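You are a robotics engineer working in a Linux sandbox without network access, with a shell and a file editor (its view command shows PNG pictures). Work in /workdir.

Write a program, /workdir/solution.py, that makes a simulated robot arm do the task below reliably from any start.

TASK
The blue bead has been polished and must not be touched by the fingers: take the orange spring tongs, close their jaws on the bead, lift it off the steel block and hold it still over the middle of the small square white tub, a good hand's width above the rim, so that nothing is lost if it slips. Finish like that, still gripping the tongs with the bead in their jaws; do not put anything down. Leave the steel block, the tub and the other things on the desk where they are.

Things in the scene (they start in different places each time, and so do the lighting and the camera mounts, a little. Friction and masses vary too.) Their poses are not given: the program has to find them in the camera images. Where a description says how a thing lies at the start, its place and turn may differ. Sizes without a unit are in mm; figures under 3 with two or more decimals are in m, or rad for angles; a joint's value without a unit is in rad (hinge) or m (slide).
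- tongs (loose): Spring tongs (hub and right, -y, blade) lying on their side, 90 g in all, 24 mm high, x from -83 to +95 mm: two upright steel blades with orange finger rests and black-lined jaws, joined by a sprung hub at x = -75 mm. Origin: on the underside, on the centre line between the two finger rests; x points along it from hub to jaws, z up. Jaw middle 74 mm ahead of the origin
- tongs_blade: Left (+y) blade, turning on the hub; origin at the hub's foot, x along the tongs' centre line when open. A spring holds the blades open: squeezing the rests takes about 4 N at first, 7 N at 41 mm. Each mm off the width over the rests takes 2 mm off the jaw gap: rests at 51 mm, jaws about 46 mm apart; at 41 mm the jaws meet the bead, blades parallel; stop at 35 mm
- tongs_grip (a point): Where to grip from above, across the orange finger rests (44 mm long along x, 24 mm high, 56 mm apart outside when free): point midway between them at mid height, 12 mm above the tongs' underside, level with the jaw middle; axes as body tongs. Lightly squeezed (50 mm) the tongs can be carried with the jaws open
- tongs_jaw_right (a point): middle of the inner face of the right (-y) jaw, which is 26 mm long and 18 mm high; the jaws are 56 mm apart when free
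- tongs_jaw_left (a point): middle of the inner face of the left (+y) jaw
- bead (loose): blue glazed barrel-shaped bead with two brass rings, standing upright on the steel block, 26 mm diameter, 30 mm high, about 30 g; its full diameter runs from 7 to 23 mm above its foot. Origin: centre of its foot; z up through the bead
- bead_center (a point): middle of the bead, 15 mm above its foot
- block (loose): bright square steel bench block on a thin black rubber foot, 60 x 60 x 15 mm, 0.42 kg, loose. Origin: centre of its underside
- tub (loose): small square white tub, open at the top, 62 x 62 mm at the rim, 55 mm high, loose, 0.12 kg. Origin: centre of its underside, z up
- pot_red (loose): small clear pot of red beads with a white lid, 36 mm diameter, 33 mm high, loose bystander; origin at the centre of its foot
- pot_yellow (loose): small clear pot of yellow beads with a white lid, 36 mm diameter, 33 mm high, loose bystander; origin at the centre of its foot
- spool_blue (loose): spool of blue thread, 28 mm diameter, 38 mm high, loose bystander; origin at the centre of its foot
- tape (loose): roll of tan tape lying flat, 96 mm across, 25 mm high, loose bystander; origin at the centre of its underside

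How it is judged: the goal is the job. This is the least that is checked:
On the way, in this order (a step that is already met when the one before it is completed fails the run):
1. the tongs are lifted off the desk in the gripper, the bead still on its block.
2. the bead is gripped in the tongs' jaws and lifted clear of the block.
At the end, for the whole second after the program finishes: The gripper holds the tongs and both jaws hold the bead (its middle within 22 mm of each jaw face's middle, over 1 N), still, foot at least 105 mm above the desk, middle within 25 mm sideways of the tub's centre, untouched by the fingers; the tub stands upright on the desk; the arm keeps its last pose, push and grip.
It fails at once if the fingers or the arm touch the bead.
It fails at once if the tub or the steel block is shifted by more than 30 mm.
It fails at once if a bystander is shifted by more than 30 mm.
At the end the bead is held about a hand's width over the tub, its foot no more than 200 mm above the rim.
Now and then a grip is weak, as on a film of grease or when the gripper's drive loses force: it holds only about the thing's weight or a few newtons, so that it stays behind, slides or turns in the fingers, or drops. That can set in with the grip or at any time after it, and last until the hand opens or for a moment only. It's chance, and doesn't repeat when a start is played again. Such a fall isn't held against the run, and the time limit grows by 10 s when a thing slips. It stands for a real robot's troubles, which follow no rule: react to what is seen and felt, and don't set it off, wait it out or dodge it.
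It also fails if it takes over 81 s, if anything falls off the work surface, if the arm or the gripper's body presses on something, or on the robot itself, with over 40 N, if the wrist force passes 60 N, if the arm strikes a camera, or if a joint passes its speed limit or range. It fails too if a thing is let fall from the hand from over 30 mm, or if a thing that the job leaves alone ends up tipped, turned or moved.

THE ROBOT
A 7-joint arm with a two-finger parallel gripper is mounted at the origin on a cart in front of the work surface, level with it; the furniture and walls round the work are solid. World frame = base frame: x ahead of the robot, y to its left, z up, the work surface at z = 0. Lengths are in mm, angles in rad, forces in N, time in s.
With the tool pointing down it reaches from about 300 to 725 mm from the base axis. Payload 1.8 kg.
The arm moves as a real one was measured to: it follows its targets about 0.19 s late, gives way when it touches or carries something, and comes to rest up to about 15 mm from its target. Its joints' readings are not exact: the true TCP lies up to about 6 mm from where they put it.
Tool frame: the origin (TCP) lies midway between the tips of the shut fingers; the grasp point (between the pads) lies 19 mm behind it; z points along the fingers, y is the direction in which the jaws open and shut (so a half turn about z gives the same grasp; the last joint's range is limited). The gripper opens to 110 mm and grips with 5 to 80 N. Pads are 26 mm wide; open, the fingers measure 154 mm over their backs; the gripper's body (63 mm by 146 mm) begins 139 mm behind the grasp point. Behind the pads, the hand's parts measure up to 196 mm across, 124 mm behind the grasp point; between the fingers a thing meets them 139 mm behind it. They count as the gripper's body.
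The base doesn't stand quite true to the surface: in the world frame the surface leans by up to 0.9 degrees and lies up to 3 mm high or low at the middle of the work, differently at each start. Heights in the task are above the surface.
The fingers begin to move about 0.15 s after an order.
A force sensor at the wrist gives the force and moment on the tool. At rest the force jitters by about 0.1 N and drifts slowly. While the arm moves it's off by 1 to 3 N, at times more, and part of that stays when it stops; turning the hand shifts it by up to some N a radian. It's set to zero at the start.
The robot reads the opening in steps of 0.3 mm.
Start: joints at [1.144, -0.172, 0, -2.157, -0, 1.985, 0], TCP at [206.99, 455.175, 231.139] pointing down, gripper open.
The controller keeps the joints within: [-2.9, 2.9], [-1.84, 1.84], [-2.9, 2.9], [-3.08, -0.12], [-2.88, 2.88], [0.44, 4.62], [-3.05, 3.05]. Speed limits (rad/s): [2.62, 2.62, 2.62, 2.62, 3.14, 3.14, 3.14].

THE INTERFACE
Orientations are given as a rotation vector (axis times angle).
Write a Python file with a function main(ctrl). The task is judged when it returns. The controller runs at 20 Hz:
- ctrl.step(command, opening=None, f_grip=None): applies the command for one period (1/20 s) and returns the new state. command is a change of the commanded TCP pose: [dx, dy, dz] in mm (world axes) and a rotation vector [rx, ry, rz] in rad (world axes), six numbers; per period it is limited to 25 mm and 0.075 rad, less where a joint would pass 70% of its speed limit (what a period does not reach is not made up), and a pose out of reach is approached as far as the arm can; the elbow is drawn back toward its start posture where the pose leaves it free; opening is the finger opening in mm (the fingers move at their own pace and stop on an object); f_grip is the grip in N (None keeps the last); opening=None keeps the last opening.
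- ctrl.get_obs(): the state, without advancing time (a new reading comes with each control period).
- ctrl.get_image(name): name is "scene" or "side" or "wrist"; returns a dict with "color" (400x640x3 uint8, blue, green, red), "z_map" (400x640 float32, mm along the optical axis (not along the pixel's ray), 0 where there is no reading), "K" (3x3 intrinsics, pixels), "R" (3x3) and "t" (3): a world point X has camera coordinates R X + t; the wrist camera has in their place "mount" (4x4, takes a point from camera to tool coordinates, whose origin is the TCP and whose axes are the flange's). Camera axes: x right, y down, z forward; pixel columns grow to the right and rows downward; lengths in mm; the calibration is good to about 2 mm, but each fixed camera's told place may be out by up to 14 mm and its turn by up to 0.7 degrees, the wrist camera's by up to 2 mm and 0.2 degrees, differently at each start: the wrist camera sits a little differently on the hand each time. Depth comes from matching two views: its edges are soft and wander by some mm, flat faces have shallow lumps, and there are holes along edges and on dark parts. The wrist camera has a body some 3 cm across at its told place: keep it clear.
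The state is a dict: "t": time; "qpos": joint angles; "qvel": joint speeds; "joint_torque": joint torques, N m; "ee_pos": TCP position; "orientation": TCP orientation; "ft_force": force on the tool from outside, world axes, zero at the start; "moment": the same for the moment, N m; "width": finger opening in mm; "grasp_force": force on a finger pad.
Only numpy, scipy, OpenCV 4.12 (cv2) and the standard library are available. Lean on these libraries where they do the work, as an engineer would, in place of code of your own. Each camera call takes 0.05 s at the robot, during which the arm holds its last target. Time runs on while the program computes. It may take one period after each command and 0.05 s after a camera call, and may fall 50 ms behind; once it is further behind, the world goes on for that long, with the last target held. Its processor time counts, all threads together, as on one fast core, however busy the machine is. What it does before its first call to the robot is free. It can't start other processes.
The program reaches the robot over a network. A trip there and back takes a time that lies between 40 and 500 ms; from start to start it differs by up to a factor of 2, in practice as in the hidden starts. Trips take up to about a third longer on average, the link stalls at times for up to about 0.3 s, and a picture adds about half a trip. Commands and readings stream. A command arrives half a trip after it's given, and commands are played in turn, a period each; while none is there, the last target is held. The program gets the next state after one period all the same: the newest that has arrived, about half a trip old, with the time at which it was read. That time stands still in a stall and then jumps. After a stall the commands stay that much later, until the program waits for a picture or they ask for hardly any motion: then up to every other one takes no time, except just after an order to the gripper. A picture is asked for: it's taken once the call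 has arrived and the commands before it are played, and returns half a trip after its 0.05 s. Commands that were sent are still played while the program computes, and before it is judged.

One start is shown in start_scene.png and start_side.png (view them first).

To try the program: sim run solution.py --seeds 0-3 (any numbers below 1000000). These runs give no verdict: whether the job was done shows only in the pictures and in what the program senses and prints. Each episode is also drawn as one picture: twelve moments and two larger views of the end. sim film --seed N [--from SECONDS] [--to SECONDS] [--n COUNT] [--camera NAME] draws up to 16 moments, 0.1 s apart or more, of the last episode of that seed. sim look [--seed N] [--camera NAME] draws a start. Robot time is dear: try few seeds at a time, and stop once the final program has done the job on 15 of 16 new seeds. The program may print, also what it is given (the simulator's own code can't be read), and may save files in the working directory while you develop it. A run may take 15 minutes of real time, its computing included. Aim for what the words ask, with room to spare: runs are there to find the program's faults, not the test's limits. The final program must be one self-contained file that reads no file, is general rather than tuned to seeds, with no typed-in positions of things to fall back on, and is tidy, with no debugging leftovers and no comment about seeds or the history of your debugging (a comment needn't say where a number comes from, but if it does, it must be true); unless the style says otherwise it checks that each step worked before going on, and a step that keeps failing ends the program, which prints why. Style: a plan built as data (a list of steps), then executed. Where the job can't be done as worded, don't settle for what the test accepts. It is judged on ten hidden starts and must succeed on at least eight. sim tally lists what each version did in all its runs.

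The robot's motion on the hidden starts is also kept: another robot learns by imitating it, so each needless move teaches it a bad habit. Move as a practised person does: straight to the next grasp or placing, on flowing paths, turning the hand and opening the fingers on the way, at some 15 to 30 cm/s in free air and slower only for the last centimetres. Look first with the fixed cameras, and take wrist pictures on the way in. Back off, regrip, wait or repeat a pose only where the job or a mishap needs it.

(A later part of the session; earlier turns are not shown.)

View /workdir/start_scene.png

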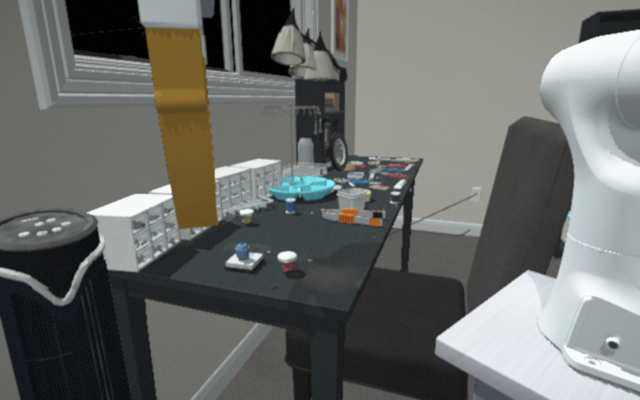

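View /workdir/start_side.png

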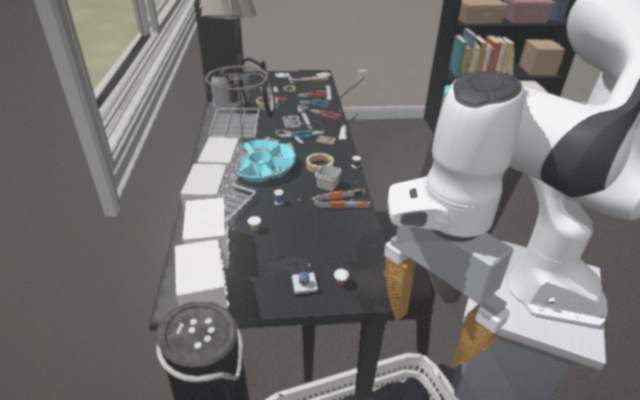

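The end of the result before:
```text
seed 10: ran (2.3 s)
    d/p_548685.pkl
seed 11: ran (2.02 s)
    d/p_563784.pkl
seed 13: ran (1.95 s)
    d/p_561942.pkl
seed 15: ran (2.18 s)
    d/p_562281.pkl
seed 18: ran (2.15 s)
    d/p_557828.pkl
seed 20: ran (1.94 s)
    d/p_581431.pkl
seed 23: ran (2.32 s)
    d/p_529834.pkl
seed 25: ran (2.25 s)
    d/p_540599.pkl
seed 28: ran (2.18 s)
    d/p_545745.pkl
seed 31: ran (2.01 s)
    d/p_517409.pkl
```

```bash
cd /workdir; cat > kin.py <<'E'
import numpy as np
from scipy.spatial.transform import Rotation as Rot
A=[0,0,0,82.5,-82.5,0,88];D=[333,0,316,0,384,0,0];AL=np.array([0,-1,1,1,-1,1,1])*np.pi/2
def fk(q,L=107):
    T=np.eye(4);Z=[];O=[]
    for a,d,al,t in zip(A,D,AL,q):
        c,s,ca,sa=np.cos(t),np.sin(t),np.cos(al),np.sin(al)
        T=T@np.array([[c,-s,0,a],[s*ca,c*ca,-sa,-d*sa],[s*sa,c*sa,ca,d*ca],[0,0,0,1]]);Z.append(T[:3,2]);O.append(T[:3,3])
    p=T[:3,3]+L*T[:3,2];Z=np.array(Z)
    return p,T[:3,:3],np.vstack([np.cross(Z,p-np.array(O)).T,Z.T])
def down(y): return Rot.from_euler('z',y)*Rot.from_euler('x',np.pi)
E
cat > v5.py <<'E'
import pickle
from kin import *
np.set_printoptions(precision=2,suppress=True,linewidth=200)
log,pics=pickle.load(open('d/q1.pkl','rb'))
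s=log[0][2];p,R,J=fk(s['qpos'],0);L=(s['ee_pos']-p)@R;print(L);L=L[2]
for k in range(8,len(log),4):
    p,y,_=log[k-8];s=log[k][2];q=s['qpos'].copy()
    for _ in range(5):
        pp,R,J=fk(q,L);e=np.r_[p-pp,(down(y)*Rot.from_matrix(R).inv()).as_rotvec()];q+=np.linalg.pinv(J)@e
    print(k,s['qpos'],np.degrees(q-s['qpos']),np.degrees(s['qvel']).round(1))
E
python3 v5.py
```

```text
[ -0.   -0.  348.3]
8 [ 1.14 -0.17 -0.   -2.16  0.    1.99 -0.  ] [ 0.01  0.13  0.01  0.17 -0.01 -0.17 -0.04] [-0.  -0.  -0.6 -0.   0.   0.  -0. ]
12 [ 1.14 -0.17 -0.01 -2.16 -0.    1.99 -0.  ] [ 0.07 -0.15  0.11 -0.18 -0.04 -0.06  0.18] [-2.5 -0.1 -2.3 -1.1 -0.   0.   0. ]
16 [ 1.12 -0.18 -0.02 -2.17 -0.    1.99  0.01] [ 0.22 -0.87  0.34 -0.84 -0.16  0.4   0.5 ] [-6.9 -5.5 -5.3 -9.4  0.  -0.   6.1]
20 [ 1.09 -0.21 -0.04 -2.22 -0.    1.99  0.04] [ 0.41 -1.33  0.67 -1.28 -0.46  0.98  0.64] [-12.7 -12.6  -8.7 -18.1  -0.8   4.3  10.5]
24 [ 1.04 -0.26 -0.08 -2.29 -0.01  2.01  0.08] [ 0.5  -1.71  0.92 -1.68 -0.52  1.13  0.9 ] [-19.4 -16.  -12.2 -23.   -5.2   6.9  14. ]
28 [ 0.95 -0.32 -0.13 -2.38 -0.04  2.04  0.13] [ 0.9  -1.76  1.42 -1.57 -0.3   0.98  0.99] [-27.4 -14.3 -15.7 -22.5  -8.    9.1  15. ]
32 [ 0.85 -0.36 -0.19 -2.45 -0.07  2.08  0.18] [ 1.07 -1.81  1.73 -1.57 -0.21  0.71  1.24] [-33.5  -6.8 -18.1 -16.1  -8.8  11.5  14. ]
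36 [ 0.72 -0.36 -0.25 -2.49 -0.09  2.12  0.23] [ 1.06 -1.47  1.88 -1.34 -0.33  0.38  1.48] [-34.9   1.3 -19.   -7.4  -6.2  13.2  12.3]
40 [ 0.61 -0.34 -0.32 -2.49 -0.1   2.17  0.27] [ 0.95 -0.04  1.8  -0.48 -0.63  0.11  1.64] [-32.2  12.6 -17.3   0.7   0.1  16.8  10.2]
44 [ 0.51 -0.27 -0.37 -2.47 -0.1   2.22  0.3 ] [ 0.96  1.2   1.36  0.83 -0.18 -0.32  1.48] [-25.9  24.9 -13.6  14.1  -0.   11.5  10.8]
48 [ 0.42 -0.18 -0.41 -2.4  -0.08  2.25  0.33] [ 0.9   1.72  0.83  1.23  0.67 -0.22  1.07] [-21.2  29.8  -7.3  22.2  11.6   5.7   6.5]
52 [ 0.36 -0.07 -0.42 -2.32 -0.04  2.26  0.35] [ 0.6   1.73  0.53  1.26  0.87 -0.03  0.92] [-17.8  26.9  -1.1  21.8  12.6   1.7   4.7]
56 [ 0.3   0.01 -0.42 -2.26 -0.    2.26  0.37] [0.35 1.5  0.35 1.21 1.06 0.08 0.86] [-11.8  18.9   0.   16.2   8.3   0.    3.4]
60 [ 0.27  0.06 -0.41 -2.21  0.02  2.26  0.38] [0.19 1.23 0.27 1.13 1.24 0.04 0.84] [-10.4   9.6   5.8   8.5   3.2  -0.    2.7]
64 [ 0.23  0.08 -0.39 -2.2   0.02  2.26  0.39] [ 0.04  1.02  0.15  1.02  1.29 -0.    0.7 ] [-7.9  2.4  7.9  2.4 -0.  -0.   2.1]
68 [ 0.21  0.08 -0.36 -2.19  0.02  2.26  0.39] [-0.03  0.92  0.07  0.92  1.14 -0.    0.56] [-7.1 -0.   7.6  0.2  0.  -0.   0.9]
72 [ 0.18  0.08 -0.34 -2.19  0.02  2.26  0.39] [-0.03  0.88  0.05  0.88  0.97  0.    0.58] [-6.9 -0.   6.9  0.2 -0.   0.1  0.3]
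76 [ 0.16  0.08 -0.31 -2.19  0.02  2.26  0.39] [-0.    0.84  0.05  0.86  0.8   0.01  0.65] [-6.4 -0.   6.4  0.1  0.  -0.   0.2]
80 [ 0.11  0.08 -0.26 -2.19  0.02  2.26  0.4 ] [0.03 0.76 0.03 0.81 0.44 0.02 0.8 ] [-2.4  0.   2.2  0.   0.1 -0.  -0. ]
84 [ 0.11  0.08 -0.26 -2.19  0.02  2.26  0.4 ] [0.04 0.75 0.04 0.81 0.41 0.02 0.82] [-0.4 -0.   0.3  0.  -0.   0.   0. ]
88 [ 0.1   0.08 -0.25 -2.19  0.02  2.26  0.4 ] [0.04 0.72 0.03 0.8  0.35 0.03 0.84] [-4.2  1.1  4.3 -0.  -0.   0.3 -0. ]
92 [ 0.08  0.1  -0.24 -2.19  0.02  2.29  0.4 ] [0.02 0.58 0.04 0.37 0.55 0.18 0.71] [-5.2  9.8  5.3 -3.   0.  14.2 -0.1]
96 [ 0.06  0.14 -0.22 -2.21  0.03  2.35  0.4 ] [-0.07  0.41  0.12  0.15  1.06  0.25  0.25] [-4.9 14.5  5.4 -4.9  1.7 17.2  0. ]
100 [ 0.05  0.18 -0.2  -2.22  0.03  2.39  0.4 ] [-0.17  0.1   0.2  -0.1   1.32  0.69 -0.08] [-4.2  7.   4.4  0.   0.1  5.1 -0. ]
104 [ 0.03  0.19 -0.19 -2.22  0.03  2.39  0.4 ] [-0.14 -0.05  0.19 -0.18  1.21  0.73  0.  ] [-3.8  0.1  3.5 -0.  -0.   0.6 -0. ]
108 [ 0.02  0.19 -0.17 -2.22  0.03  2.4   0.4 ] [-0.09 -0.07  0.17 -0.19  1.02  0.68  0.14] [-3.4  0.   3.4  0.  -0.   0.1 -0. ]
112 [-0.    0.19 -0.15 -2.22  0.03  2.4   0.4 ] [ 0.   -0.11  0.08 -0.19  0.61  0.65  0.42] [-1.3 -0.   1.2  0.  -0.   0.  -0. ]
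116 [-0.01  0.19 -0.14 -2.22  0.03  2.4   0.4 ] [ 0.01 -0.12  0.08 -0.19  0.58  0.64  0.44] [-0.2  0.   0.2  0.   0.   0.  -0. ]
120 [-0.01  0.19 -0.14 -2.22  0.03  2.4   0.4 ] [ 0.02 -0.1   0.06 -0.15  0.51  0.6   0.49] [-2.2 -0.   2.4  0.   0.   0.2 -0. ]
124 [-0.02  0.19 -0.13 -2.22  0.03  2.4   0.4 ] [0.04 0.15 0.04 0.22 0.42 0.46 0.59] [-2.5 -0.   2.4  0.   0.   0.   0. ]
128 [-0.03  0.19 -0.12 -2.22  0.03  2.4   0.4 ] [0.07 0.14 0.02 0.22 0.3  0.46 0.68] [-2.4  0.   2.4  0.   0.   0.   0. ]
132 [-0.04  0.19 -0.12 -2.22  0.03  2.4   0.4 ] [ 0.09  0.13 -0.01  0.22  0.17  0.45  0.76] [-2.1  0.   2.3  0.  -0.   0.   0. ]
136 [-0.04  0.19 -0.11 -2.22  0.03  2.4   0.4 ] [ 0.15  0.08 -0.03  0.16  0.03  0.47  0.92] [-1.4  0.   2.3  0.   0.   0.1  0.8]
140 [-0.05  0.19 -0.1  -2.22  0.03  2.4   0.4 ] [ 0.13  0.07 -0.07  0.16 -0.07  0.46  0.94] [-1.8 -0.   1.8 -0.   0.   0.   0.1]
144 [-0.05  0.19 -0.09 -2.22  0.03  2.4   0.4 ] [ 0.17  0.06 -0.08  0.16 -0.17  0.46  1.  ] [-1.8 -0.   1.7 -0.  -0.   0.1  0.1]
148 [-0.06  0.19 -0.09 -2.22  0.03  2.4   0.4 ] [ 0.19  0.04 -0.09  0.13 -0.26  0.43  1.04] [-1.6 -0.   1.6  0.5 -0.   0.   0.2]
152 [-0.06  0.19 -0.08 -2.22  0.03  2.4   0.4 ] [ 0.21 -0.15 -0.12  0.1  -0.37  0.19  1.09] [-1.4  0.   1.5  0.2  0.  -0.   0.1]
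156 [-0.07  0.19 -0.08 -2.22  0.03  2.4   0.4 ] [ 0.22 -0.16 -0.13  0.09 -0.44  0.19  1.12] [-1.3  0.   1.3 -0.   0.  -0.   0.1]
160 [-0.07  0.19 -0.07 -2.22  0.03  2.4   0.4 ] [ 0.23 -0.16 -0.14  0.09 -0.51  0.2   1.15] [-1.3 -0.   1.2 -0.   0.  -0.   0. ]
164 [-0.08  0.19 -0.07 -2.22  0.03  2.4   0.4 ] [ 0.25 -0.68 -0.16 -0.65 -0.61  0.42  1.16] [-1.3  0.   1.  -0.   0.   0.   0. ]
168 [-0.08  0.19 -0.07 -2.22  0.03  2.4   0.4 ] [ 0.27 -0.74 -0.17 -0.73 -0.68  0.45  1.2 ] [-1.1 -0.   1.1 -0.  -0.   0.   0. ]
172 [-0.09  0.19 -0.06 -2.22  0.03  2.4   0.4 ] [ 0.28 -0.75 -0.18 -0.73 -0.73  0.45  1.23] [-1.   0.   1.  -0.1 -0.  -0.   0.1]
176 [-0.09  0.19 -0.06 -2.22  0.03  2.4   0.4 ] [ 0.33 -0.74 -0.14 -0.72 -0.77  0.45  1.22] [-2.   0.   0.2  0.   0.   0.1 -0. ]
180 [-0.1   0.19 -0.06 -2.22  0.03  2.4   0.4 ] [ 0.25 -0.66 -0.15 -0.61 -0.79  0.41  0.86] [-1.3 -0.   0.8  0.  -0.1  0.   0. ]
184 [-0.1   0.19 -0.05 -2.22  0.03  2.4   0.4 ] [ 0.25 -0.66 -0.17 -0.61 -0.82  0.41  0.89] [-0.7  0.   0.9 -0.  -0.1  0.  -0. ]
188 [-0.1   0.19 -0.05 -2.22  0.03  2.4   0.4 ] [ 0.23 -0.67 -0.19 -0.61 -0.83  0.41  0.92] [-0.8  0.   0.8 -0.1 -0.1 -0.   0. ]
192 [-0.11  0.19 -0.05 -2.22  0.03  2.4   0.4 ] [ 0.24 -0.29 -0.18 -0.71 -0.81  0.9   0.93] [-0.8  0.1  0.8  0.  -0.2 -0.  -0. ]
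196 [-0.11  0.19 -0.05 -2.22  0.03  2.4   0.4 ] [ 0.25 -0.25 -0.18 -0.73 -0.82  0.95  0.95] [-0.7 -0.   0.7 -0.  -0.2  0.   0. ]
200 [-0.11  0.19 -0.04 -2.22  0.03  2.4   0.4 ] [ 0.25 -0.25 -0.18 -0.73 -0.82  0.95  0.98] [-0.6  0.   0.7 -0.  -0.1  0.   0. ]
204 [-0.11  0.19 -0.04 -2.22  0.03  2.4   0.4 ] [ 0.22 -0.25 -0.19 -0.71 -0.76  0.94  0.99] [-0.7 -0.   1.4  0.  -1.5  0.   0. ]
208 [-0.11  0.19 -0.03 -2.2   0.02  2.4   0.37] [ 0.05  0.22 -0.27  0.05 -0.47  0.02  0.98] [ -0.5   0.5   4.7   8.9  -1.7   0.  -20.7]
212 [-0.12  0.2  -0.01 -2.14  0.01  2.37  0.27] [-0.04  1.24 -0.31  1.23 -0.41 -1.21  0.81] [ -0.7   7.4   6.9  28.6  -2.  -19.1 -37.6]
216 [-0.12  0.24  0.02 -2.02  0.    2.29  0.12] [-0.09  1.8  -0.34  1.48 -0.4  -1.17  0.58] [ -0.6  13.8   6.5  36.4  -2.3 -21.7 -39.8]
220 [-0.12  0.29  0.03 -1.9  -0.    2.22  0.01] [-0.12  1.96 -0.2   2.03 -0.48 -1.68 -0.42] [ -0.   13.1   3.4  26.8  -1.5 -13.6 -25.8]
224 [-0.12  0.33  0.04 -1.84 -0.01  2.19 -0.05] [-0.08  1.63 -0.05  2.26 -0.57 -2.22 -1.07] [-0.   6.5  0.1  9.3 -0.1 -3.3 -8.3]
228 [-0.12  0.34  0.04 -1.83 -0.01  2.19 -0.06] [ 0.    1.1  -0.06  1.91 -0.57 -2.26 -0.73] [ 0.   1.5  0.   0.9  0.  -0.1 -1.6]
232 [-0.12  0.34  0.04 -1.83 -0.01  2.19 -0.07] [ 0.02  1.01 -0.08  1.86 -0.56 -2.23 -0.58] [ 0.  -0.  -0.   0.2 -0.  -0.2 -0.3]
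236 [-0.12  0.34  0.04 -1.82 -0.01  2.19 -0.07] [ 0.03  1.01 -0.09  1.81 -0.55 -2.19 -0.51] [ 0. -0. -0. -0.  0. -0. -0.]
240 [-0.12  0.34  0.04 -1.82 -0.01  2.19 -0.07] [ 0.03  1.01 -0.09  1.81 -0.55 -2.19 -0.5 ] [-0.  0. -0. -0. -0. -0. -0.]
244 [-0.12  0.34  0.04 -1.82 -0.01  2.19 -0.07] [ 0.05  1.01 -0.11  1.81 -0.55 -2.18 -0.33] [ 0.1 -0.  -0.1  0.   0.  -0.1 -3. ]
248 [-0.12  0.34  0.04 -1.82 -0.01  2.19 -0.1 ] [ 0.17  0.58 -0.18  1.43 -0.57 -2.14  0.31] [  3.2  -0.1   3.    0.    0.   -1.1 -10.3]
252 [-0.1   0.33  0.06 -1.82 -0.01  2.18 -0.14] [ 0.07 -0.48 -0.38  0.2  -0.72 -1.77  0.62] [  7.9  -4.7   8.   -0.   -1.5  -5.4 -16. ]
256 [-0.06  0.31  0.09 -1.83 -0.01  2.15 -0.2 ] [-0.22 -1.2  -0.55 -1.15 -0.79 -1.14  0.4 ] [ 10.8  -9.7   9.8  -3.3  -1.6  -6.3 -20. ]
260 [-0.02  0.27  0.13 -1.84 -0.02  2.13 -0.27] [-0.38 -1.23 -0.57 -1.44 -0.84 -0.92 -0.06] [ 11.   -9.7   8.2  -4.   -1.   -5.6 -19.4]
264 [ 0.01  0.25  0.15 -1.85 -0.02  2.12 -0.33] [-0.33 -1.03 -0.42 -1.19 -0.86 -1.02 -0.52] [  8.6  -5.9   3.9  -1.9  -0.4  -3.8 -14.2]
268 [ 0.03  0.23  0.15 -1.86 -0.02  2.11 -0.37] [-0.12 -0.93 -0.17 -0.9  -0.86 -1.26 -0.82] [ 4.3 -2.1 -0.  -0.6 -0.  -1.2 -7.2]
272 [ 0.04  0.23  0.15 -1.86 -0.02  2.11 -0.38] [ 0.05 -0.93 -0.06 -0.76 -0.86 -1.39 -0.57] [-0.   0.  -0.5 -0.4  0.   0.1 -2.4]
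276 [ 0.04  0.23  0.15 -1.86 -0.02  2.11 -0.39] [ 0.13 -0.94 -0.01 -0.71 -0.78 -1.39 -0.31] [ 2.  -0.  -2.6 -0.1  0.   0.  -1. ]
280 [ 0.05  0.23  0.14 -1.86 -0.02  2.11 -0.39] [ 0.13 -0.95  0.02 -0.71 -0.66 -1.39 -0.3 ] [ 2.6  0.  -2.6  0.   0.  -0.  -0.2]
```

```bash
cd /workdir; cat > v5.py <<'E'
import pickle
from kin import *
np.set_printoptions(precision=2,suppress=True,linewidth=200)
log,pics=pickle.load(open('d/q1.pkl','rb'));L=348.3
for k in range(8,len(log),4):
    p,y,_=log[k-8];s=log[k][2];q=s['qpos'].copy()
    for _ in range(5):
        pp,R,J=fk(q,L);e=np.r_[p-pp,(down(y)*Rot.from_matrix(R).inv()).as_rotvec()];q+=np.linalg.pinv(J)@e
    J=fk(q,107)[2];J[:3]/=1000
    K=np.diag([40,30,50,25,35,25,10.])+J.T@np.diag([750,750,750,15,15,15])@J
    print(k,K@(q-s['qpos']),np.degrees(s['qvel']).round(0))
E
python3 v5.py
```

```text
8 [ 0.11  0.16  0.12  0.11 -0.01 -0.07 -0.03] [-0. -0. -1. -0.  0.  0. -0.]
12 [ 0.63 -0.05  0.7  -0.37  0.03 -0.16  0.03] [-2. -0. -2. -1. -0.  0.  0.]
16 [ 1.91 -1.43  2.13 -0.41  0.06  0.04  0.05] [-7. -6. -5. -9.  0. -0.  6.]
20 [ 3.55 -2.26  4.   -0.36 -0.08  0.4  -0.05] [-13. -13.  -9. -18.  -1.   4.  11.]
24 [ 4.34 -2.44  5.   -1.   -0.07  0.33 -0.04] [-19. -16. -12. -23.  -5.   7.  14.]
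28 [ 6.8  -2.46  7.65 -0.94  0.23  0.34 -0.21] [-27. -14. -16. -22.  -8.   9.  15.]
32 [ 7.71 -2.28  8.68 -1.33  0.32  0.18 -0.21] [-33.  -7. -18. -16.  -9.  12.  14.]
36 [ 7.86 -1.48  8.88 -1.76  0.16 -0.02 -0.16] [-35.   1. -19.  -7.  -6.  13.  12.]
40 [ 7.52  0.88  8.4  -1.89 -0.24 -0.16 -0.08] [-32.  13. -17.   1.   0.  17.  10.]
44 [ 6.95  1.89  7.41 -0.03  0.01  0.04  0.04] [-26.  25. -14.  14.  -0.  12.  11.]
48 [5.98 2.66 6.   0.37 0.64 0.12 0.14] [-21.  30.  -7.  22.  12.   6.   6.]
52 [4.38 2.75 4.39 0.53 0.8  0.2  0.26] [-18.  27.  -1.  22.  13.   2.   5.]
56 [2.91 2.14 2.99 0.94 0.97 0.34 0.37] [-12.  19.   0.  16.   8.   0.   3.]
60 [2.   1.49 2.13 1.2  1.15 0.37 0.45] [-10.  10.   6.   8.   3.  -0.   3.]
64 [0.81 1.05 0.94 1.23 1.19 0.36 0.46] [-8.  2.  8.  2. -0. -0.  2.]
68 [0.15 0.97 0.27 1.08 1.04 0.32 0.42] [-7. -0.  8.  0.  0. -0.  1.]
72 [0.05 0.93 0.14 1.04 0.89 0.32 0.4 ] [-7. -0.  7.  0. -0.  0.  0.]
76 [0.15 0.85 0.21 1.06 0.76 0.32 0.4 ] [-6. -0.  6.  0.  0. -0.  0.]
80 [0.19 0.72 0.21 1.09 0.48 0.33 0.4 ] [-2.  0.  2.  0.  0. -0. -0.]
84 [0.27 0.71 0.28 1.09 0.47 0.33 0.4 ] [-0. -0.  0.  0. -0.  0.  0.]
88 [0.18 0.59 0.18 1.17 0.42 0.37 0.4 ] [-4.  1.  4. -0. -0.  0. -0.]
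92 [ 0.14  1.24  0.19 -0.08  0.58  0.11  0.38] [-5. 10.  5. -3.  0. 14. -0.]
96 [-0.02  1.12  0.19 -0.4   0.95  0.04  0.29] [-5. 15.  5. -5.  2. 17.  0.]
100 [-0.23  0.1   0.12  0.07  1.14  0.44  0.22] [-4.  7.  4.  0.  0.  5. -0.]
104 [-0.11 -0.32  0.19  0.22  1.06  0.51  0.23] [-4.  0.  4. -0. -0.  1. -0.]
108 [ 0.06 -0.36  0.29  0.22  0.91  0.48  0.24] [-3.  0.  3.  0. -0.  0. -0.]
112 [ 0.14 -0.52  0.22  0.33  0.61  0.49  0.28] [-1. -0.  1.  0. -0.  0. -0.]
116 [ 0.18 -0.54  0.26  0.34  0.58  0.49  0.28] [-0.  0.  0.  0.  0.  0. -0.]
120 [ 0.08 -0.53  0.13  0.39  0.54  0.48  0.3 ] [-2. -0.  2.  0.  0.  0. -0.]
124 [ 0.13 -0.48  0.14  1.01  0.47  0.56  0.32] [-3. -0.  2.  0.  0.  0.  0.]
128 [ 0.18 -0.52  0.14  1.04  0.37  0.56  0.33] [-2.  0.  2.  0.  0.  0.  0.]
132 [ 0.19 -0.55  0.11  1.06  0.28  0.57  0.34] [-2.  0.  2.  0. -0.  0.  0.]
136 [ 0.35 -0.61  0.21  1.01  0.19  0.56  0.38] [-1.  0.  2.  0.  0.  0.  1.]
140 [ 0.11 -0.64 -0.06  1.01  0.1   0.56  0.38] [-2. -0.  2. -0.  0.  0.  0.]
144 [ 0.26 -0.66  0.06  1.02  0.03  0.56  0.38] [-2. -0.  2. -0. -0.  0.  0.]
148 [ 0.31 -0.68  0.08  0.96 -0.04  0.53  0.38] [-2. -0.  2.  0. -0.  0.  0.]
152 [ 0.29 -1.26  0.01  1.2  -0.13  0.45  0.38] [-1.  0.  1.  0.  0. -0.  0.]
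156 [ 0.29 -1.25 -0.    1.18 -0.19  0.45  0.38] [-1.  0.  1. -0.  0. -0.  0.]
160 [ 0.32 -1.26  0.01  1.19 -0.24  0.45  0.38] [-1. -0.  1. -0.  0. -0.  0.]
164 [ 0.31 -1.43 -0.04 -0.03 -0.32  0.27  0.37] [-1.  0.  1. -0.  0.  0.  0.]
168 [ 0.37 -1.46  0.   -0.15 -0.37  0.25  0.37] [-1. -0.  1. -0. -0.  0.  0.]
172 [ 0.35 -1.47 -0.04 -0.15 -0.41  0.25  0.37] [-1.  0.  1. -0. -0. -0.  0.]
176 [ 0.8  -1.48  0.41 -0.12 -0.46  0.26  0.33] [-2.  0.  0.  0.  0.  0. -0.]
180 [ 0.44 -1.45  0.1   0.07 -0.53  0.29  0.2 ] [-1. -0.  1.  0. -0.  0.  0.]
184 [ 0.4  -1.47  0.05  0.08 -0.55  0.29  0.21] [-1.  0.  1. -0. -0.  0. -0.]
188 [ 0.22 -1.47 -0.15  0.08 -0.55  0.29  0.23] [-1.  0.  1. -0. -0. -0.  0.]
192 [ 0.27  0.17 -0.08 -1.05 -0.54  0.27  0.23] [-1.  0.  1.  0. -0. -0. -0.]
196 [ 0.31  0.36 -0.04 -1.18 -0.54  0.27  0.24] [-1. -0.  1. -0. -0.  0.  0.]
200 [ 0.31  0.35 -0.05 -1.18 -0.54  0.27  0.25] [-1.  0.  1. -0. -0.  0.  0.]
204 [ 0.12  0.33 -0.22 -1.13 -0.48  0.27  0.27] [-1. -0.  1.  0. -2.  0.  0.]
208 [-1.06  0.88 -1.33 -0.51 -0.2  -0.13  0.39] [ -0.   0.   5.   9.  -2.   0. -21.]
212 [-1.76  3.1  -1.99 -0.47 -0.2  -0.87  0.37] [ -1.   7.   7.  29.  -2. -19. -38.]
216 [-2.34  5.53 -2.54 -1.71 -0.29 -1.12  0.3 ] [ -1.  14.   7.  36.  -2. -22. -40.]
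220 [-1.82  5.33 -1.89 -0.97 -0.54 -1.17 -0.17] [ -0.  13.   3.  27.  -1. -14. -26.]
224 [-0.73  3.14 -0.73  0.48 -0.69 -1.13 -0.51] [-0.  6.  0.  9. -0. -3. -8.]
228 [-0.34  1.34 -0.42  1.05 -0.62 -1.05 -0.38] [ 0.  2.  0.  1.  0. -0. -2.]
232 [-0.38  0.98 -0.48  1.21 -0.6  -1.   -0.31] [ 0. -0. -0.  0. -0. -0. -0.]
236 [-0.38  1.13 -0.49  1.06 -0.58 -1.02 -0.28] [ 0. -0. -0. -0.  0. -0. -0.]
240 [-0.38  1.13 -0.49  1.06 -0.58 -1.02 -0.28] [-0.  0. -0. -0. -0. -0. -0.]
244 [-0.39  1.11 -0.53  1.07 -0.55 -1.01 -0.2 ] [ 0. -0. -0.  0.  0. -0. -3.]
248 [-0.15 -0.07 -0.44  1.26 -0.48 -0.98  0.06] [  3.  -0.   3.   0.   0.  -1. -10.]
252 [-1.89 -1.94 -2.19  0.71 -0.65 -1.01  0.25] [  8.  -5.   8.  -0.  -2.  -5. -16.]
256 [-4.26 -1.48 -4.41 -1.45 -0.86 -1.29  0.25] [ 11. -10.  10.  -3.  -2.  -6. -20.]
260 [-5.08 -0.68 -5.13 -2.36 -1.02 -1.42  0.09] [ 11. -10.   8.  -4.  -1.  -6. -19.]
264 [-3.93 -0.41 -3.96 -2.2  -1.07 -1.42 -0.16] [  9.  -6.   4.  -2.  -0.  -4. -14.]
268 [-1.37 -0.76 -1.41 -1.67 -0.98 -1.4  -0.4 ] [ 4. -2. -0. -1. -0. -1. -7.]
272 [ 0.02 -1.23 -0.09 -1.24 -0.87 -1.37 -0.36] [-0.  0. -0. -0.  0.  0. -2.]
276 [ 0.74 -1.49  0.6  -0.99 -0.73 -1.3  -0.27] [ 2. -0. -3. -0.  0.  0. -1.]
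280 [ 0.88 -1.58  0.76 -0.93 -0.61 -1.28 -0.26] [ 3.  0. -3.  0.  0. -0. -0.]
```

```bash
cd /workdir; cat > part_vision.py <<'E'
"""Pick up the spring tongs, take the bead in their jaws and hold it over the tub.

The fixed cameras give rough places, a wrist picture above each thing the exact one. PLAN lists
the steps; each checks its own result, and RECOVERY lists what to do when a check fails.
Lengths are in mm, angles in rad, forces in N. A "height" is measured from the desk.
"""
from collections import deque, namedtuple

import cv2
import numpy as np
from scipy.optimize import least_squares
from scipy.spatial import cKDTree
from scipy.spatial.transform import Rotation

# The things.
HUB_X = -75.0                 # along the tongs, from the middle of the finger rests
JAW_X = 74.0
JAW_MID = 12.0                # above the tongs' underside
BLADE_TOP = 21.0
REST_TOP = 24.0
FREE_WIDTH = 56.0             # over the rests
PINCH_WIDTH = 41.0            # jaws on the bead, blades parallel
BLADE = np.array([[0.0, 0.0], [4.0, 5.0], [25.0, 17.6], [170.0, 17.6]])  # from the hub, at PINCH_WIDTH
REST = np.array([[53.0, 18.0], [97.0, 18.0]])
JAW_BACK = np.array([[136.0, 19.5], [162.0, 19.5]])
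BEAD_RADIUS = 13.0
BEAD_HALF = 15.0
BLOCK_TOP = 15.0
TUB_RIM = 55.0
TUB_SIDE = 62.0

# The robot.
PERIOD = 0.05
ARM_LAG = 0.19
REACH = (300.0, 725.0)

UP = np.array([0.0, 0.0, 1.0])


def heading(angle):
    return np.array([np.cos(angle), np.sin(angle)])


def turn(points, angle):
    """Turn rows of (x, y) about the origin."""
    c, s = heading(angle)
    return points @ np.array([[c, s], [-s, c]])


def wrap(angle):
    return (angle + np.pi) % (2 * np.pi) - np.pi


def bearing(point):
    return np.arctan2(point[..., 1], point[..., 0])


def within_reach(points):
    """Whether points lie where the tongs' jaws could get to."""
    radius = np.hypot(points[..., 0], points[..., 1])
    return (points[..., 0] > 0) & (radius > REACH[0]) & (radius < REACH[1] + JAW_X)


# ---------------------------------------------------------------------------------- seeing

class View:
    """One picture as world points, with the desk's plane fitted to them."""

    def __init__(self, image, tool=None):
        if tool is None:
            self.axes, self.eye = image["R"].T, -image["R"].T @ image["t"]
        else:
            pose = tool @ image["mount"]
            self.axes, self.eye = pose[:3, :3], pose[:3, 3]
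        self.tool, self.K = tool, image["K"]
        self.color = image["color"].astype(np.float32)
        depth = np.where(image["z_map"] > 0, image["z_map"], np.nan)
        v, u = np.indices(depth.shape)
        self.points = self.eye + self._rays(np.dstack([u, v])) * depth[..., None]
        self.plane = self._fit_desk()
        self.height = self.points[..., 2] - self.desk(self.points[..., :2])

    def _rays(self, pixels):
        to_world = self.axes @ np.linalg.inv(self.K)
        return pixels @ to_world[:, :2].T + to_world[:, 2]

    def _fit_desk(self):
        points = self.points[::4, ::4].reshape(-1, 3)
        points = points[within_reach(points) & (np.abs(points[:, 2]) < 45)]
        if len(points) < 200:
            return np.zeros(3)
        basis = np.c_[points[:, :2], np.ones(len(points))]
        plane = np.array([0.0, 0.0, np.median(points[:, 2])])
        for band in (12, 8, 5, 3, 3):
            on = np.abs(basis @ plane - points[:, 2]) < band
            plane = np.linalg.lstsq(basis[on], points[on, 2], rcond=None)[0]
        return plane

    def desk(self, xy):
        """World z of the desk at xy."""
        return xy @ self.plane[:2] + self.plane[2]

    def pixel(self, xy, height):
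        """Where places at a height appear in the picture."""
        points = np.concatenate([xy, (self.desk(xy) + height)[..., None]], axis=-1)
        seen = (points - self.eye) @ self.axes @ self.K.T
        return seen[..., :2] / seen[..., 2:]

    def place(self, pixels, height):
        """The xy at which the pixels' rays are at a height."""
        rays = self._rays(np.asarray(pixels, float))
        drop = self.desk(self.eye[:2]) + height - self.eye[2]
        length = drop / (rays[..., 2] - rays[..., :2] @ self.plane[:2])
        return self.eye[:2] + rays[..., :2] * length[..., None]

    def scale(self, xy):
        """Size of a pixel at a place on the desk."""
        return (np.r_[xy, 0.0] - self.eye) @ self.axes[:, 2] / self.K[0, 0]

    def between(self, low, high):
        """Mask of the pixels within reach whose height is in a range."""
        return (self.height > low) & (self.height < high) & within_reach(self.points)


def blobs(mask, least):
    """The pixels (u, v) of each connected part of a mask that is not tiny."""
    _, labels, stats, _ = cv2.connectedComponentsWithStats(mask.astype(np.uint8))
    for label, (left, top, wide, tall, area) in enumerate(stats):
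        if label and area >= least:
            v, u = np.nonzero(labels[top:top + tall, left:left + wide] == label)
            yield np.c_[u + left, v + top]


def tongs_part(part, width):
    """A part of the left and of the right blade in the tongs' frame, at a width over the rests."""
    left = turn(part, (width - PINCH_WIDTH) / (2 * -HUB_X)) + [HUB_X, 0.0]
    return left, left * [1, -1]


def off_blades(local, width):
    """Distance of points (x, y) in the tongs' frame from the nearer blade."""
    line = tongs_part(BLADE, width)[0]
    along = np.diff(line, axis=0)
    rel = np.c_[local[:, 0], np.abs(local[:, 1])][:, None] - line[:-1]
    share = np.clip((rel * along).sum(2) / (along ** 2).sum(1), 0, 1)
    return np.linalg.norm(rel - share[..., None] * along, axis=2).min(1)


def fit_blades(xy, guess, width):
    """The tongs' (x, y, yaw) that lays the blades on the points, and each point's place in it."""
    xy = xy[::len(xy) // 1500 + 1]
    return least_squares(lambda pose: off_blades(turn(xy - pose[:2], -pose[2]), width), guess,
                         loss="cauchy", f_scale=2.5, x_scale=[1, 1, 0.015], max_nfev=25).x


def find_tongs(view):
    """Rough (x, y, yaw) of the lying tongs, by matching drawings of them to colour and height."""
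    blue, green, red = np.moveaxis(view.color, 2, 0)
    low = cv2.dilate(view.between(-10, 45).astype(np.uint8), np.ones((3, 3))) > 0
    orange = np.clip((red - green - 8) / 30, 0, 1) * (green - blue > 0.2 * (red - green)) * low
    if orange.sum() < 10:
        return None
    raised = np.nan_to_num(np.clip(view.height / 15, 0, 1) * (view.height < 32))
    spread = 25 / view.scale(np.median(view.points[(orange > 0) & np.isfinite(view.height)][:, :2], axis=0))
    middle = cv2.minMaxLoc(cv2.blur(cv2.blur(orange, (int(3 * spread),) * 2), (int(2 * spread),) * 2))[3]
    centre = view.place(middle, JAW_MID)

    zoom = view.scale(centre) / 2.5   # work at 2.5 mm per pixel
    half, slack = 48, 22
    evidence = cv2.GaussianBlur(np.dstack([orange, 0.6 * raised]).astype(np.float32), (0, 0), 0.6 / zoom)
    warp = np.c_[zoom * np.eye(2), half + slack - zoom * np.array(middle)]
    evidence = cv2.warpAffine(evidence, warp, (2 * (half + slack) + 1,) * 2)

    def draw(yaw, parts, top):
        canvas = np.zeros((2 * half + 1,) * 2, np.uint8)
        for part in parts:
            for line in tongs_part(part, FREE_WIDTH):
                xy = centre + turn(line, yaw)
                foot, crest = ((view.pixel(xy, h) - middle) * zoom + half for h in (2.0, top))
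                wall = np.int32(16 * np.vstack([foot, crest[::-1]]))
                cv2.fillPoly(canvas, [wall], 255, cv2.LINE_AA, 4)
        return canvas

    best = (0.0, None)
    for yaw in np.arange(-np.pi, np.pi, 0.1):
        drawing = np.dstack([draw(yaw, (REST, JAW_BACK), REST_TOP), 0.6 * draw(yaw, (BLADE,), BLADE_TOP)])
        drawing = cv2.GaussianBlur(drawing.astype(np.float32), (0, 0), 1.0)
        _, score, _, at = cv2.minMaxLoc(cv2.matchTemplate(evidence, drawing, cv2.TM_CCOEFF_NORMED))
        if score > best[0]:
            best = (score, np.r_[view.place(middle + (np.array(at) - slack) / zoom, JAW_MID), yaw])
    print("tongs score", best[0])  #DBG
    return best[1] if best[0] > 0.3 else None


def find_bead(view):
    """The bead's middle as (x, y, height), on its block or off it."""
    hue, saturation, value = np.moveaxis(cv2.cvtColor(view.color / 255, cv2.COLOR_BGR2HSV), 2, 0)
    blue = (hue > 195) & (hue < 235) & (saturation > 0.2) & (view.color[..., 0] - view.color[..., 2] > 20)
    blue = cv2.morphologyEx(blue.astype(np.uint8), cv2.MORPH_CLOSE, np.ones((5, 5))) > 0
    for pixels in blobs(blue, 12):
        u, v = pixels.T
        h = view.height[v, u]
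        if not np.isfinite(h).any(): continue
        xy = view.place(pixels.mean(0), 30.0)
        if not within_reach(xy): continue
        print("   ", xy.round(), "area", round(len(u) * view.scale(xy) ** 2), "h", np.nanpercentile(h, [50, 90]).round(), np.median(view.color[v, u], 0), np.median(hue[v,u]).round(), np.median(saturation[v,u]).round(2))
E
cat > t1.py <<'E'
import glob,pickle,time
from part_vision import *
ims=[]
for f in sorted(glob.glob('d/p_*')):
    o=pickle.load(open(f,'rb'))
    for n in('side','scene'):
        print(f,n);t=time.process_time();v=View(o[n]);t1=time.process_time();g=find_tongs(v);print(g,round(t1-t,3),round(time.process_time()-t1,3));find_bead(v)
        im=cv2.resize(o[n]['color'],None,fx=2,fy=2,interpolation=cv2.INTER_CUBIC)
        if g is not None:
            for l in tongs_part(BLADE,56): cv2.polylines(im,[np.int32(2*v.pixel(g[:2]+turn(l,g[2]),12.)+.5)],False,(0,255,0))
        ims.append(im[280:600,420:740])
cv2.imwrite('t.png',np.vstack([np.hstack(ims[k:k+6]) for k in range(0,24,6)]))
log,pics=pickle.load(open('d/q1.pkl','rb'))
for i,a,b,k in pics:
    T=np.eye(4);T[:3,:3]=Rotation.from_rotvec(b['orientation']).as_matrix();T[:3,3]=b['ee_pos'];v=View(i,T);print(find_tongs(v));find_bead(v)
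E
python3 t1.py
```

View /workdir/t.png

```text
d/p_0_53697.pkl side
tongs score 0.7399228811264038
[612.70361622  46.67756414   2.95840735] 0.029 0.174
    [ 647. -280.] area 531 h [36. 42.] [122. 109.  90.] 208.0 0.29
    [700. -62.] area 425 h [17. 28.] [101.  77.  62.] 215.0 0.36
d/p_0_53697.pkl scene
tongs score 0.5303574204444885
[623.90955321  57.11689627   2.95840735] 0.018 0.15
    [ 651. -260.] area 597 h [27. 37.] [124. 105.  80.] 203.0 0.37
    [681. -42.] area 604 h [15. 27.] [114.   85.   56.5] 211.0 0.52
d/p_1_54025.pkl side
tongs score 0.7947245836257935
[537.92089709 -76.72352082  -0.54159265] 0.015 0.142
    [ 670. -124.] area 494 h [18. 29.] [101.5  77.   60. ] 216.0 0.38
    [709. -54.] area 545 h [35. 41.] [132. 115.  95.] 210.0 0.29
d/p_1_54025.pkl scene
tongs score 0.5517992377281189
[ 5.38208352e+02 -9.62361860e+01 -4.41592654e-01] 0.015 0.165
    [713. -69.] area 738 h [30. 40.] [137.5 115.   87.5] 206.0 0.39
    [ 641. -131.] area 640 h [15. 27.] [113.5  84.5  61. ] 212.0 0.47
d/p_517409.pkl side
tongs score 0.4584762156009674
[625.83985507  -7.24670047  -1.04159265] 0.011 0.173
    [ 546. -103.] area 494 h [33. 40.] [130.5 108.5  88. ] 214.0 0.33
    [712.  27.] area 346 h [18. 27.] [79. 61. 48.] 215.0 0.39
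d/p_517409.pkl scene
tongs score 0.5385373830795288
[646.94726675  -9.46330853  -1.04159265] 0.016 0.147
    [698.  37.] area 569 h [16. 27.] [99. 79. 59.] 212.0 0.4
    [ 567. -100.] area 661 h [33. 40.] [116.5 104.   87.5] 210.0 0.36
d/p_529834.pkl side
tongs score 0.699343204498291
[614.78517352  74.93517721   0.75840735] 0.011 0.16
    [ 627. -149.] area 583 h [31. 36.] [136.  114.   95.5] 209.0 0.29
    [773.  -7.] area 428 h [15. 25.] [123.  95.  73.] 214.0 0.39
d/p_529834.pkl scene
tongs score 0.4108659625053406
[607.11254789  74.34523645   0.65840735] 0.012 0.165
    [ 615. -146.] area 636 h [31. 40.] [136.  110.5  79.5] 206.0 0.39
    [729.  -1.] area 644 h [17. 28.] [116.5  91.   65. ] 211.0 0.47
d/p_540599.pkl side
tongs score 0.7001811265945435
[553.04711656 -22.88354487   1.65840735] 0.011 0.161
    [ 612. -218.] area 521 h [27. 38.] [119.  103.5  88. ] 212.0 0.26
    [690. -30.] area 396 h [16. 26.] [97. 79. 64.] 216.0 0.34
d/p_540599.pkl scene
tongs score 0.6091791391372681
[545.15744991 -41.43774036   1.65840735] 0.012 0.149
    [ 602. -233.] area 522 h [32. 40.] [115.  94.  73.] 208.0 0.4
    [654. -43.] area 619 h [16. 28.] [104.  74.  47.] 213.0 0.54
d/p_545745.pkl side
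tongs score 0.7516801357269287
[504.32952448 -67.26119597  -0.64159265] 0.016 0.141
    [ 662. -139.] area 540 h [32. 40.] [135.  115.   92.5] 212.0 0.33
    [704. -18.] area 437 h [17. 26.] [97. 71. 56.] 217.0 0.4
d/p_545745.pkl scene
tongs score 0.5136905908584595
[514.95649225 -78.10945452  -0.64159265] 0.018 0.155
    [ 670. -145.] area 739 h [31. 40.] [125. 101.  78.] 208.0 0.39
    [684. -17.] area 640 h [14. 27.] [117.5  86.   61. ] 213.0 0.47
d/p_548685.pkl side
tongs score 0.50254887342453
[646.06164972  38.31974866  -1.14159265] 0.013 0.159
    [ 641. -189.] area 435 h [36. 40.] [127. 108.  94.] 213.0 0.25
    [769. -12.] area 352 h [19. 29.] [111.  94.  80.] 214.0 0.27
d/p_548685.pkl scene
tongs score 0.27321305871009827
None 0.017 0.155
    [ 629. -190.] area 504 h [29. 38.] [131. 109.  90.] 209.0 0.32
    [729. -14.] area 578 h [15. 27.] [123.5  96.5  73. ] 212.0 0.4
d/p_557828.pkl side
tongs score 0.8152599930763245
[502.4702018   97.39782386  -0.74159265] 0.011 0.154
    [744.  -7.] area 371 h [14. 22.] [95.5 74.  57.5] 215.0 0.39
    [699.  81.] area 539 h [37. 43.] [128.5 113.5  91.5] 210.0 0.3
d/p_557828.pkl scene
tongs score 0.49516573548316956
[498.53233856  83.13919357  -0.84159265] 0.016 0.146
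    [715. -21.] area 583 h [17. 28.] [118.5  91.   68. ] 213.0 0.44
    [701.  63.] area 674 h [30. 37.] [131. 110.  88.] 207.0 0.38
d/p_561942.pkl side
tongs score 0.8231619000434875
[5.45320327e+02 5.08056350e+01 2.58407346e-01] 0.013 0.152
    [ 647. -272.] area 590 h [34. 42.] [132. 114.  94.] 214.0 0.31
    [754.  26.] area 391 h [19. 27.] [94.  73.5 62.5] 217.0 0.35
d/p_561942.pkl scene
tongs score 0.6977432370185852
[5.36135261e+02 5.95820456e+01 2.58407346e-01] 0.013 0.144
    [ 639. -263.] area 624 h [29. 35.] [124. 100.  78.] 211.0 0.4
    [715.  38.] area 580 h [19. 28.] [106.  74.  50.] 213.0 0.5
d/p_562281.pkl side
tongs score 0.8567178249359131
[501.61161505  -5.21620482  -0.84159265] 0.011 0.151
    [768. -51.] area 343 h [16. 25.] [88. 68. 53.] 215.0 0.39
    [613. 271.] area 480 h [35. 41.] [159. 132. 108.] 212.0 0.32
d/p_562281.pkl scene
tongs score 0.4800417721271515
[501.38630631 -15.71386061  -0.94159265] 0.016 0.142
    [615. 260.] area 771 h [31. 39.] [128. 104.  87.] 210.0 0.42
d/p_563784.pkl side
tongs score 0.7585524916648865
[649.10691567 -51.63992418  -2.54159265] 0.015 0.145
    [765.  -8.] area 458 h [18. 28.] [123.   95.5  78. ] 215.0 0.34
    [676. 160.] area 604 h [34. 43.] [136.5 113.5  95. ] 211.0 0.3
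d/p_563784.pkl scene
tongs score 0.6483092904090881
[627.51220505 -55.08401402  -2.54159265] 0.013 0.147
    [718.  -8.] area 701 h [16. 28.] [117.5  81.5  52. ] 213.0 0.53
    [659. 156.] area 739 h [31. 41.] [123.  98.  71.] 208.0 0.44
d/p_581431.pkl side
tongs score 0.6638126969337463
[586.13650997  12.20087288   1.85840735] 0.011 0.149
    [730. -17.] area 448 h [14. 25.] [105.  82.  66.] 216.0 0.36
    [539. 197.] area 541 h [39. 45.] [140. 121. 101.] 210.0 0.3
d/p_581431.pkl scene
tongs score 0.6040626168251038
[559.90164657   9.73033967   1.75840735] 0.015 0.148
    [678. -18.] area 665 h [14. 27.] [112.   82.5  56. ] 212.0 0.52
    [522. 192.] area 791 h [33. 43.] [131. 109.  82.] 206.0 0.42
tongs score 0.7308453917503357
[618.45552854  57.43780869   2.95840735]
    [701. -75.] area 43 h [16. 20.] [112.   85.5  65. ] 214.0 0.42
tongs score 0.744909405708313
[617.93845789  57.64341673   2.95840735]
tongs score 0.5862522125244141
[617.38064607  55.01842222   2.95840735]
    [ 652. -269.] area 550 h [44. 46.] [213. 185. 152.] 208.0 0.28
tongs score 0.7132796049118042
[622.51205654  53.95881564   2.95840735]
    [717. -62.] area 392 h [19. 29.] [118.  98.  86.] 216.0 0.28
```

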